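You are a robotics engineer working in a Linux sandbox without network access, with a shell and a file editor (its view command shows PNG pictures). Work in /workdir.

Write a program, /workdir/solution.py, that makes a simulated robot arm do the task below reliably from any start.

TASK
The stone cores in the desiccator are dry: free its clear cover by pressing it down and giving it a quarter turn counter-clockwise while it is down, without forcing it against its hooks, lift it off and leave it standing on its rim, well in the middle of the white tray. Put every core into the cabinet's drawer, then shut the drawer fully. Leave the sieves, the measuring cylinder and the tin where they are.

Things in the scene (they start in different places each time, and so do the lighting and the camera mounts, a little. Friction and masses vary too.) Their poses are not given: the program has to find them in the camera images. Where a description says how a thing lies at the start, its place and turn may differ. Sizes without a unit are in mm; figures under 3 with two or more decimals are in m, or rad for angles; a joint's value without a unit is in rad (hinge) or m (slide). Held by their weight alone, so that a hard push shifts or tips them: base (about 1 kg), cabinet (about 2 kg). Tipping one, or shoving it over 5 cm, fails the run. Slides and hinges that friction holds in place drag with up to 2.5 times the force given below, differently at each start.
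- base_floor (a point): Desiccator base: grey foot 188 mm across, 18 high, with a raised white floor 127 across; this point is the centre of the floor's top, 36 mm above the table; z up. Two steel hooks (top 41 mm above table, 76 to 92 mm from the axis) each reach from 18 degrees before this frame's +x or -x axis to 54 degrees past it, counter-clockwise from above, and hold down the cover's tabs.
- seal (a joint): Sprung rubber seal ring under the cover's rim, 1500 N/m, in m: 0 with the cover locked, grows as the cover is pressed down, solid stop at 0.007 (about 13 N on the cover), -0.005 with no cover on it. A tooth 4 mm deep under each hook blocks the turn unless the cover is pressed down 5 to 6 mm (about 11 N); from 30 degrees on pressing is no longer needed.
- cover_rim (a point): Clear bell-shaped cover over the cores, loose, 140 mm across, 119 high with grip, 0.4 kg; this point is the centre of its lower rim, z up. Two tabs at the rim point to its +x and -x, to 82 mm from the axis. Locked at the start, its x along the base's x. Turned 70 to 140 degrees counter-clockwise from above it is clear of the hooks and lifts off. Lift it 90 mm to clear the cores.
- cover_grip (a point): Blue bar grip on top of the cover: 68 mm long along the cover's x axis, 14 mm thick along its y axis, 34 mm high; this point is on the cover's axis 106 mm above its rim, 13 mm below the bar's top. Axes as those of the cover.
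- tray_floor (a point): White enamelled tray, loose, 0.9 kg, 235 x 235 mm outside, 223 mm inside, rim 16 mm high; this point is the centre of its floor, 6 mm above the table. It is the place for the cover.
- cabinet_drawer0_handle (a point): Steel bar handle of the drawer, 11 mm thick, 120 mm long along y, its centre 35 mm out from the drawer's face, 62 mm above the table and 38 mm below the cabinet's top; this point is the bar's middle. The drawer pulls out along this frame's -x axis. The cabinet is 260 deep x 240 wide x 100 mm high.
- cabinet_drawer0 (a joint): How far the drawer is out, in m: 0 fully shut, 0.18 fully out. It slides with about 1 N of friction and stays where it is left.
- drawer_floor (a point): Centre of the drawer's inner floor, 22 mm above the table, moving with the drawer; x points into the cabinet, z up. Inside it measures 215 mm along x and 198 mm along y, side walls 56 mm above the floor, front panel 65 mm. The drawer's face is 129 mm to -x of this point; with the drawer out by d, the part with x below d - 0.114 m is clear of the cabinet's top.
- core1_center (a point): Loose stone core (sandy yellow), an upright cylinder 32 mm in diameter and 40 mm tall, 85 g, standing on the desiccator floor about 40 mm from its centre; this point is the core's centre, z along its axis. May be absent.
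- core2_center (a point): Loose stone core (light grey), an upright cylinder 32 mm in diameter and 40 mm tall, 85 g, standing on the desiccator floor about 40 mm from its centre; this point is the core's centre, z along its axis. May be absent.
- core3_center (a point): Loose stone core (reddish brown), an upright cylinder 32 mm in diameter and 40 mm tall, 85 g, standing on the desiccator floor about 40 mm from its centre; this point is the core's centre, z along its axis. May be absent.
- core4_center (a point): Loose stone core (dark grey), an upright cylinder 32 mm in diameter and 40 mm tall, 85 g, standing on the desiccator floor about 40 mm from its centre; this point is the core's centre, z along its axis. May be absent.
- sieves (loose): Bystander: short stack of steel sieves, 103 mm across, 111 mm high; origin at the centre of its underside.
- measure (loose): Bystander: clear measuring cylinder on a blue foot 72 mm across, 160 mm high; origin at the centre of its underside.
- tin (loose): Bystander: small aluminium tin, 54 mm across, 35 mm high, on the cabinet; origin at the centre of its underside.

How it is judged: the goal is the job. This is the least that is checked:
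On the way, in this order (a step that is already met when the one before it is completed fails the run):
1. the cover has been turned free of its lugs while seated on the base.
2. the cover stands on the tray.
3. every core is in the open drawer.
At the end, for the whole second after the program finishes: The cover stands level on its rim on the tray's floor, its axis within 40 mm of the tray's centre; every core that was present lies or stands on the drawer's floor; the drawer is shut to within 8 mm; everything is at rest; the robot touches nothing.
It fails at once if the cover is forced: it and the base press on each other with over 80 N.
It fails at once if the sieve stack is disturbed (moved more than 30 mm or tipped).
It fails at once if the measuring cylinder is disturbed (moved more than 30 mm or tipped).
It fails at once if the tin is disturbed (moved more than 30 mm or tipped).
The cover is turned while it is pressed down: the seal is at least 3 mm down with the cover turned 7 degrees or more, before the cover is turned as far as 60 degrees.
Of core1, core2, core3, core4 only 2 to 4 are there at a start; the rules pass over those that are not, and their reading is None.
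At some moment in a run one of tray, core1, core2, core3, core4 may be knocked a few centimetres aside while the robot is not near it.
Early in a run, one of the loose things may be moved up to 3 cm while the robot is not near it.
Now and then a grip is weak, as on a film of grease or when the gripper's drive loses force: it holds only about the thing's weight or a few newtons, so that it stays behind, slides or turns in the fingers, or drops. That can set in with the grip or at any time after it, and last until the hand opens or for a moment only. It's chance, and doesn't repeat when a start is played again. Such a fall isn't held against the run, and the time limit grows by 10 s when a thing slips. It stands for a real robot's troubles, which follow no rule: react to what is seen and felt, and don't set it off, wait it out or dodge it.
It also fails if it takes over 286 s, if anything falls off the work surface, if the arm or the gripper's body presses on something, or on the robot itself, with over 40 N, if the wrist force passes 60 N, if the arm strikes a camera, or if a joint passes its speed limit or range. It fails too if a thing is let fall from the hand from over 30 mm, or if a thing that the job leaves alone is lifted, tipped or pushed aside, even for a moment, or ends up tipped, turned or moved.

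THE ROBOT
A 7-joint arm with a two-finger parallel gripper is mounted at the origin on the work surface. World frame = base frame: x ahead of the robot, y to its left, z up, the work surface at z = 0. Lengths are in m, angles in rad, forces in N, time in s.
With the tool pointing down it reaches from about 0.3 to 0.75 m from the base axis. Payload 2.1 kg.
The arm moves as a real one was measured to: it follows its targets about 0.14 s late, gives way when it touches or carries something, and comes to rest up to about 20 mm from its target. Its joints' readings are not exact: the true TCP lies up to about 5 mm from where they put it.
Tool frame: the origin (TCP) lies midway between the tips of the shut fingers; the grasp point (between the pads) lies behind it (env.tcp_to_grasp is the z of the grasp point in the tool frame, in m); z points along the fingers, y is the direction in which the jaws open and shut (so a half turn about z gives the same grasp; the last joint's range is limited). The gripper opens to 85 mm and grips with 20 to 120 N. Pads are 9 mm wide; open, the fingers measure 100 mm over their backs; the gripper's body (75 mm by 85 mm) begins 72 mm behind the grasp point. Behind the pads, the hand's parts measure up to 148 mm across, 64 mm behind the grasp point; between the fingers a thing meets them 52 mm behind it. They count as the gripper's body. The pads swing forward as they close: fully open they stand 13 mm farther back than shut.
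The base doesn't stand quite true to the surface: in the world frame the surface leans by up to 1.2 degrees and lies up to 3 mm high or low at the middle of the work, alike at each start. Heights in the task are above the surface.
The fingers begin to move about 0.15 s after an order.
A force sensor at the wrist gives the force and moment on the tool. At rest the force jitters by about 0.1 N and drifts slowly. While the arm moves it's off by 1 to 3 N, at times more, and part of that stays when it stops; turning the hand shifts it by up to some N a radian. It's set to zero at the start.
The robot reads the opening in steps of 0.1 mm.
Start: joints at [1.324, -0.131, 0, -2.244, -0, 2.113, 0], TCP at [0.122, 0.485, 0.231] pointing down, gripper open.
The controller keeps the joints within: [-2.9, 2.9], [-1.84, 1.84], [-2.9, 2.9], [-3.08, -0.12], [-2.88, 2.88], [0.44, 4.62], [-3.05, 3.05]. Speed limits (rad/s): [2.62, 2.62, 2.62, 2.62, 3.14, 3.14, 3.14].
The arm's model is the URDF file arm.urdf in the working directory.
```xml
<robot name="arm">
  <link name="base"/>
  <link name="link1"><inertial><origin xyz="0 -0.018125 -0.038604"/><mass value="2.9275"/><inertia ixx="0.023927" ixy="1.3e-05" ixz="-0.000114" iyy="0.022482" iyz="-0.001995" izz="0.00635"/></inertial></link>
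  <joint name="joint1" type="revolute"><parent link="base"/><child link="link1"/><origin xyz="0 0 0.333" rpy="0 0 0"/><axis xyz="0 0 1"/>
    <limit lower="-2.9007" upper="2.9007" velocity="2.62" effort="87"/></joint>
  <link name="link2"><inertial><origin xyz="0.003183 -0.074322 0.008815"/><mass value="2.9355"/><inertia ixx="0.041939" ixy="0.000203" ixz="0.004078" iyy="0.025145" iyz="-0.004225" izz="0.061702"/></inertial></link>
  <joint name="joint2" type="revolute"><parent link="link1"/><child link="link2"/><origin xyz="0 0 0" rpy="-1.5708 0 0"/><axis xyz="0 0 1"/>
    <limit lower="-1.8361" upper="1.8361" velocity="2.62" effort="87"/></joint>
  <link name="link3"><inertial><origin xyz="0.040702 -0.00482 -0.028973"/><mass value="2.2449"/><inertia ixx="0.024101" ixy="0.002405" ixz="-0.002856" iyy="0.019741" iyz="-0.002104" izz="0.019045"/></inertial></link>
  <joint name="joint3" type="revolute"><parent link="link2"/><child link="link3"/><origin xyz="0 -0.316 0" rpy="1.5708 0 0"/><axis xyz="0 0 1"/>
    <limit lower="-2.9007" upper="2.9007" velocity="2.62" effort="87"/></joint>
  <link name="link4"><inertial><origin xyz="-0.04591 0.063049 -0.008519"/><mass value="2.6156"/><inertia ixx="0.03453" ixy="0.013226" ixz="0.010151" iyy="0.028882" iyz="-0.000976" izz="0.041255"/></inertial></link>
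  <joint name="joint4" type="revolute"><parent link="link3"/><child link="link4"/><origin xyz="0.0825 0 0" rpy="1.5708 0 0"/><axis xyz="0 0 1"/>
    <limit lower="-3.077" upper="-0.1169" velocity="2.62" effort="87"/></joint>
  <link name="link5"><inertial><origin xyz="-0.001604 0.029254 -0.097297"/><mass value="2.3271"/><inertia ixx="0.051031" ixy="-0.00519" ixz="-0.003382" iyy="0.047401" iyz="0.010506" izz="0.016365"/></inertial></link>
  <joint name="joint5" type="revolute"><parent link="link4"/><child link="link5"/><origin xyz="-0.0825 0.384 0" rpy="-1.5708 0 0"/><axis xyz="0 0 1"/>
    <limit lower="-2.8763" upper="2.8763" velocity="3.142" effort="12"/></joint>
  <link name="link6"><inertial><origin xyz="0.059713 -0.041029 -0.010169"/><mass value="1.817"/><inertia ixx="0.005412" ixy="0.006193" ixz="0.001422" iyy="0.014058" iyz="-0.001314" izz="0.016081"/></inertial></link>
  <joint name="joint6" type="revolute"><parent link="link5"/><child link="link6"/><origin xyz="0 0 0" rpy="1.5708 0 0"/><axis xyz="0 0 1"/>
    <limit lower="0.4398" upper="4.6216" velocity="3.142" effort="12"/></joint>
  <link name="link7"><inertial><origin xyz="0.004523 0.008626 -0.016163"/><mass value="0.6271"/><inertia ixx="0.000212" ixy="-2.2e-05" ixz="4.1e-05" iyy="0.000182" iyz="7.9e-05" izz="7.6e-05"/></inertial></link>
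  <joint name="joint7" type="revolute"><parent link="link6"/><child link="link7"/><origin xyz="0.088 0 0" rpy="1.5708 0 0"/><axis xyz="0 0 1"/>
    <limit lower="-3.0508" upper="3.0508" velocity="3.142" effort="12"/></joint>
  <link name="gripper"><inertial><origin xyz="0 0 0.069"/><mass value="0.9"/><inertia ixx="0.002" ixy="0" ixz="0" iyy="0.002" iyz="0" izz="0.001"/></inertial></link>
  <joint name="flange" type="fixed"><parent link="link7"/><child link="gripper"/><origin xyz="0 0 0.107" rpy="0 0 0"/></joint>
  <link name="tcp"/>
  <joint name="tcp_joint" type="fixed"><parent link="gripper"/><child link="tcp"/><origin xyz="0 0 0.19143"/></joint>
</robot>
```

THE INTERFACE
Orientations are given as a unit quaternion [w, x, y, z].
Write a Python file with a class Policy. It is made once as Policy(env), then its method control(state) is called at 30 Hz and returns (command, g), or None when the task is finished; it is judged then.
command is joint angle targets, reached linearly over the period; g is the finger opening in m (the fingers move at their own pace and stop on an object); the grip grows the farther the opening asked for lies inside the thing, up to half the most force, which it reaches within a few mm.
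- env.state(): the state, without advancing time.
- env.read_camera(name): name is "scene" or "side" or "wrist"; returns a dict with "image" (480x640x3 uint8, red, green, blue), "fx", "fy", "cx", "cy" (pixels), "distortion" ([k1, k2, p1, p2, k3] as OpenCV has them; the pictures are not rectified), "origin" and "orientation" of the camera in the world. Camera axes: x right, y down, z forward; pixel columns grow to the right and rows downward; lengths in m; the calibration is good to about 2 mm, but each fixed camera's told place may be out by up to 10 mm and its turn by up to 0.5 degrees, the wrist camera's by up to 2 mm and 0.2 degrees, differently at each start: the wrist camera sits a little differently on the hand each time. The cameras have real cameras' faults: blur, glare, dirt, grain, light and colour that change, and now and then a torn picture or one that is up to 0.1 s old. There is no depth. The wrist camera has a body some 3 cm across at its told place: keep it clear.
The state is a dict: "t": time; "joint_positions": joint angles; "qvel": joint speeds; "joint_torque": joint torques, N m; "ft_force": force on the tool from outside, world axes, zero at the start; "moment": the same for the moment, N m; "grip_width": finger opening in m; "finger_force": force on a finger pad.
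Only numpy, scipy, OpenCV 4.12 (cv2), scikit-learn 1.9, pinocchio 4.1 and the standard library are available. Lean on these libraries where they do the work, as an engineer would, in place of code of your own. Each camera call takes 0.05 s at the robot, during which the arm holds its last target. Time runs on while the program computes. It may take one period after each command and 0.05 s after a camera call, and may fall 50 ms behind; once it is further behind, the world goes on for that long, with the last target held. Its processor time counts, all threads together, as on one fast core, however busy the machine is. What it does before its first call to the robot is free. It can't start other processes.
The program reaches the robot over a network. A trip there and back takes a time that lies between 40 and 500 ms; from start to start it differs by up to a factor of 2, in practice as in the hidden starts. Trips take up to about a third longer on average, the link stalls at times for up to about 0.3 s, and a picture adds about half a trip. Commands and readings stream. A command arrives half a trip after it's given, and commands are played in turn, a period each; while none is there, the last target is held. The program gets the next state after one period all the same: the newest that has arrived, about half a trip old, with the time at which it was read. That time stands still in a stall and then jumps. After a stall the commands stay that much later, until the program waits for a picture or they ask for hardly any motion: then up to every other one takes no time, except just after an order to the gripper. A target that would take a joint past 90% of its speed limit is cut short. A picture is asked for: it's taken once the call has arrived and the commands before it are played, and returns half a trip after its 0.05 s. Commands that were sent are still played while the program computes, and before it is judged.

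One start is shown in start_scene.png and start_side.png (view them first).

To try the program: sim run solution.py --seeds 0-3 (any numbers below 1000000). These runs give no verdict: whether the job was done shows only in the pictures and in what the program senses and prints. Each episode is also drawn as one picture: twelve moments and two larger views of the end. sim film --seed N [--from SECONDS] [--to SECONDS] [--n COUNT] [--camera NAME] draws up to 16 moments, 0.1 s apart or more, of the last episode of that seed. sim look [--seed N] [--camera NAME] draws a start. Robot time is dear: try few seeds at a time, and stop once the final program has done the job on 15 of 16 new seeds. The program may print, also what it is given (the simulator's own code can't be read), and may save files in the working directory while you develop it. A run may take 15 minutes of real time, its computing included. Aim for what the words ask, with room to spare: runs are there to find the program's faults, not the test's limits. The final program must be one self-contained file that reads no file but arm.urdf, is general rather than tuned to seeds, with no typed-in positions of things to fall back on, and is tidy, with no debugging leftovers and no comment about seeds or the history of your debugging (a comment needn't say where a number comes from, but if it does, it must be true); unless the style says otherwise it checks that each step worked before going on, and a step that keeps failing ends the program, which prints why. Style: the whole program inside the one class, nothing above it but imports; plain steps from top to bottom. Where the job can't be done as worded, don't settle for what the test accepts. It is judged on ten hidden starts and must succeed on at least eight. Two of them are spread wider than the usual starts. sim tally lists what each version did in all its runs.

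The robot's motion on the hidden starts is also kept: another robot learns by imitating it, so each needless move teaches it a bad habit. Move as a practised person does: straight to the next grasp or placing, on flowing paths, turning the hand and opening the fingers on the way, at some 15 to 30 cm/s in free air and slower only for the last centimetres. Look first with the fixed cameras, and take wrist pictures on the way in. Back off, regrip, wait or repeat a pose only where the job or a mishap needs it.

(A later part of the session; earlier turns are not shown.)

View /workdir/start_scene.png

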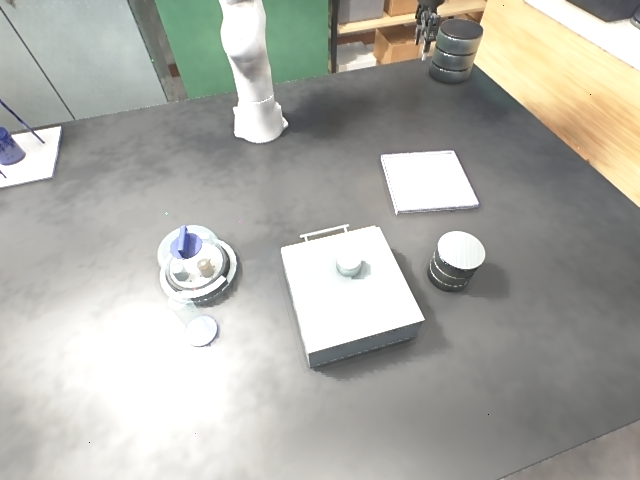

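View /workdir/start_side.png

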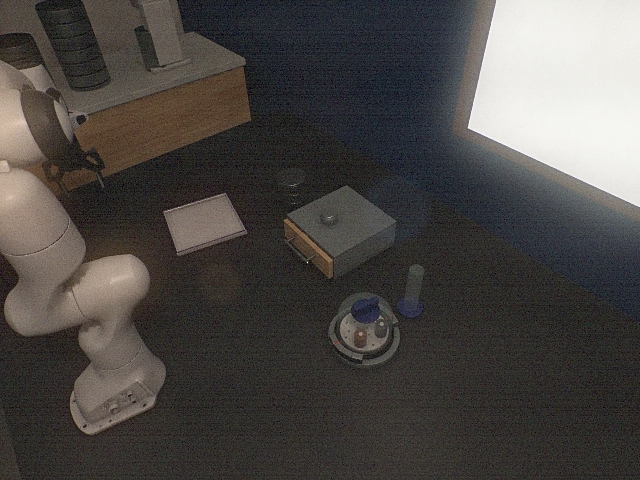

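```bash
cd /workdir; cat > dev/u.py <<'E'
import pickle,cv2,numpy as np
from scipy.spatial.transform import Rotation as Rot
def camR(c): return Rot.from_quat(c['orientation'],scalar_first=True).as_matrix()
def proj(c,P):
    p=(np.asarray(P,float)-c['origin'])@camR(c)
    x=p[...,0]/p[...,2];y=p[...,1]/p[...,2];k1,k2,p1,p2,k3=c['distortion'];r=np.minimum(x*x+y*y,1.5)
    f=1+r*(k1+r*(k2+r*k3))
    return np.stack([c['fx']*(x*f+2*p1*x*y+p2*(r+2*x*x))+c['cx'],c['fy']*(y*f+p1*(r+2*y*y)+2*p2*x*y)+c['cy']],-1)
def ortho(c,z,x0,x1,y0,y1,res):
    X,Y=np.meshgrid(np.arange(x0,x1,res),np.arange(y0,y1,res),indexing='ij')
    uv=proj(c,np.stack([X,Y,np.full_like(X,z)],-1)).astype(np.float32)
    return cv2.remap(c['image'],uv[...,0],uv[...,1],cv2.INTER_CUBIC)[:,:,::-1].copy()
def load(s): return pickle.load(open(f'/workdir/data/s{s}.pkl','rb'))
def tile(ims,n):
    ims=list(ims)
    while len(ims)%n: ims.append(np.zeros_like(ims[0]))
    return np.vstack([np.hstack(ims[i:i+n]) for i in range(0,len(ims),n)])
E
cat > dev/o.py <<'E'
from u import *
ims=[]
for s in [1,2,13]:
  d=load(s)
  for cam in ['scene','side']:
    im=ortho(d[cam][0],0.1,0.1,0.9,-0.6,0.6,0.00125)
    for x in range(0,640,80): cv2.line(im,(0,x),(960,x),(0,120,0),1)
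    for x in range(0,960,80): cv2.line(im,(x,0),(x,640),(0,120,0),1)
    ims.append(im)
cv2.imwrite('pics/o.png',tile(ims,2))
import pinocchio as pin
m=pin.buildModelFromUrdf('arm.urdf');D=m.createData()
pin.framesForwardKinematics(m,D,d['st']['joint_positions']);T=D.oMf[m.getFrameId('tcp')];print(T)
c=d['wrist'][0];print(T.rotation.T@(c['origin']-T.translation),T.rotation.T@camR(c))
E
python dev/o.py
```

View /workdir/pics/o.png

```text
  R =
    0.244279     0.969705 -0.000221378
    0.969705    -0.244279 -0.000839186
-0.000867841 -9.67553e-06           -1
  p = 0.122024 0.484418 0.230972

[-0.07624803  0.00237401 -0.17155979] [[-8.13249926e-04  9.63819816e-01  2.66553373e-01]
 [-9.99998667e-01 -1.16123258e-03  1.14787565e-03]
 [ 1.41587576e-03 -2.66552084e-01  9.63819476e-01]]
```

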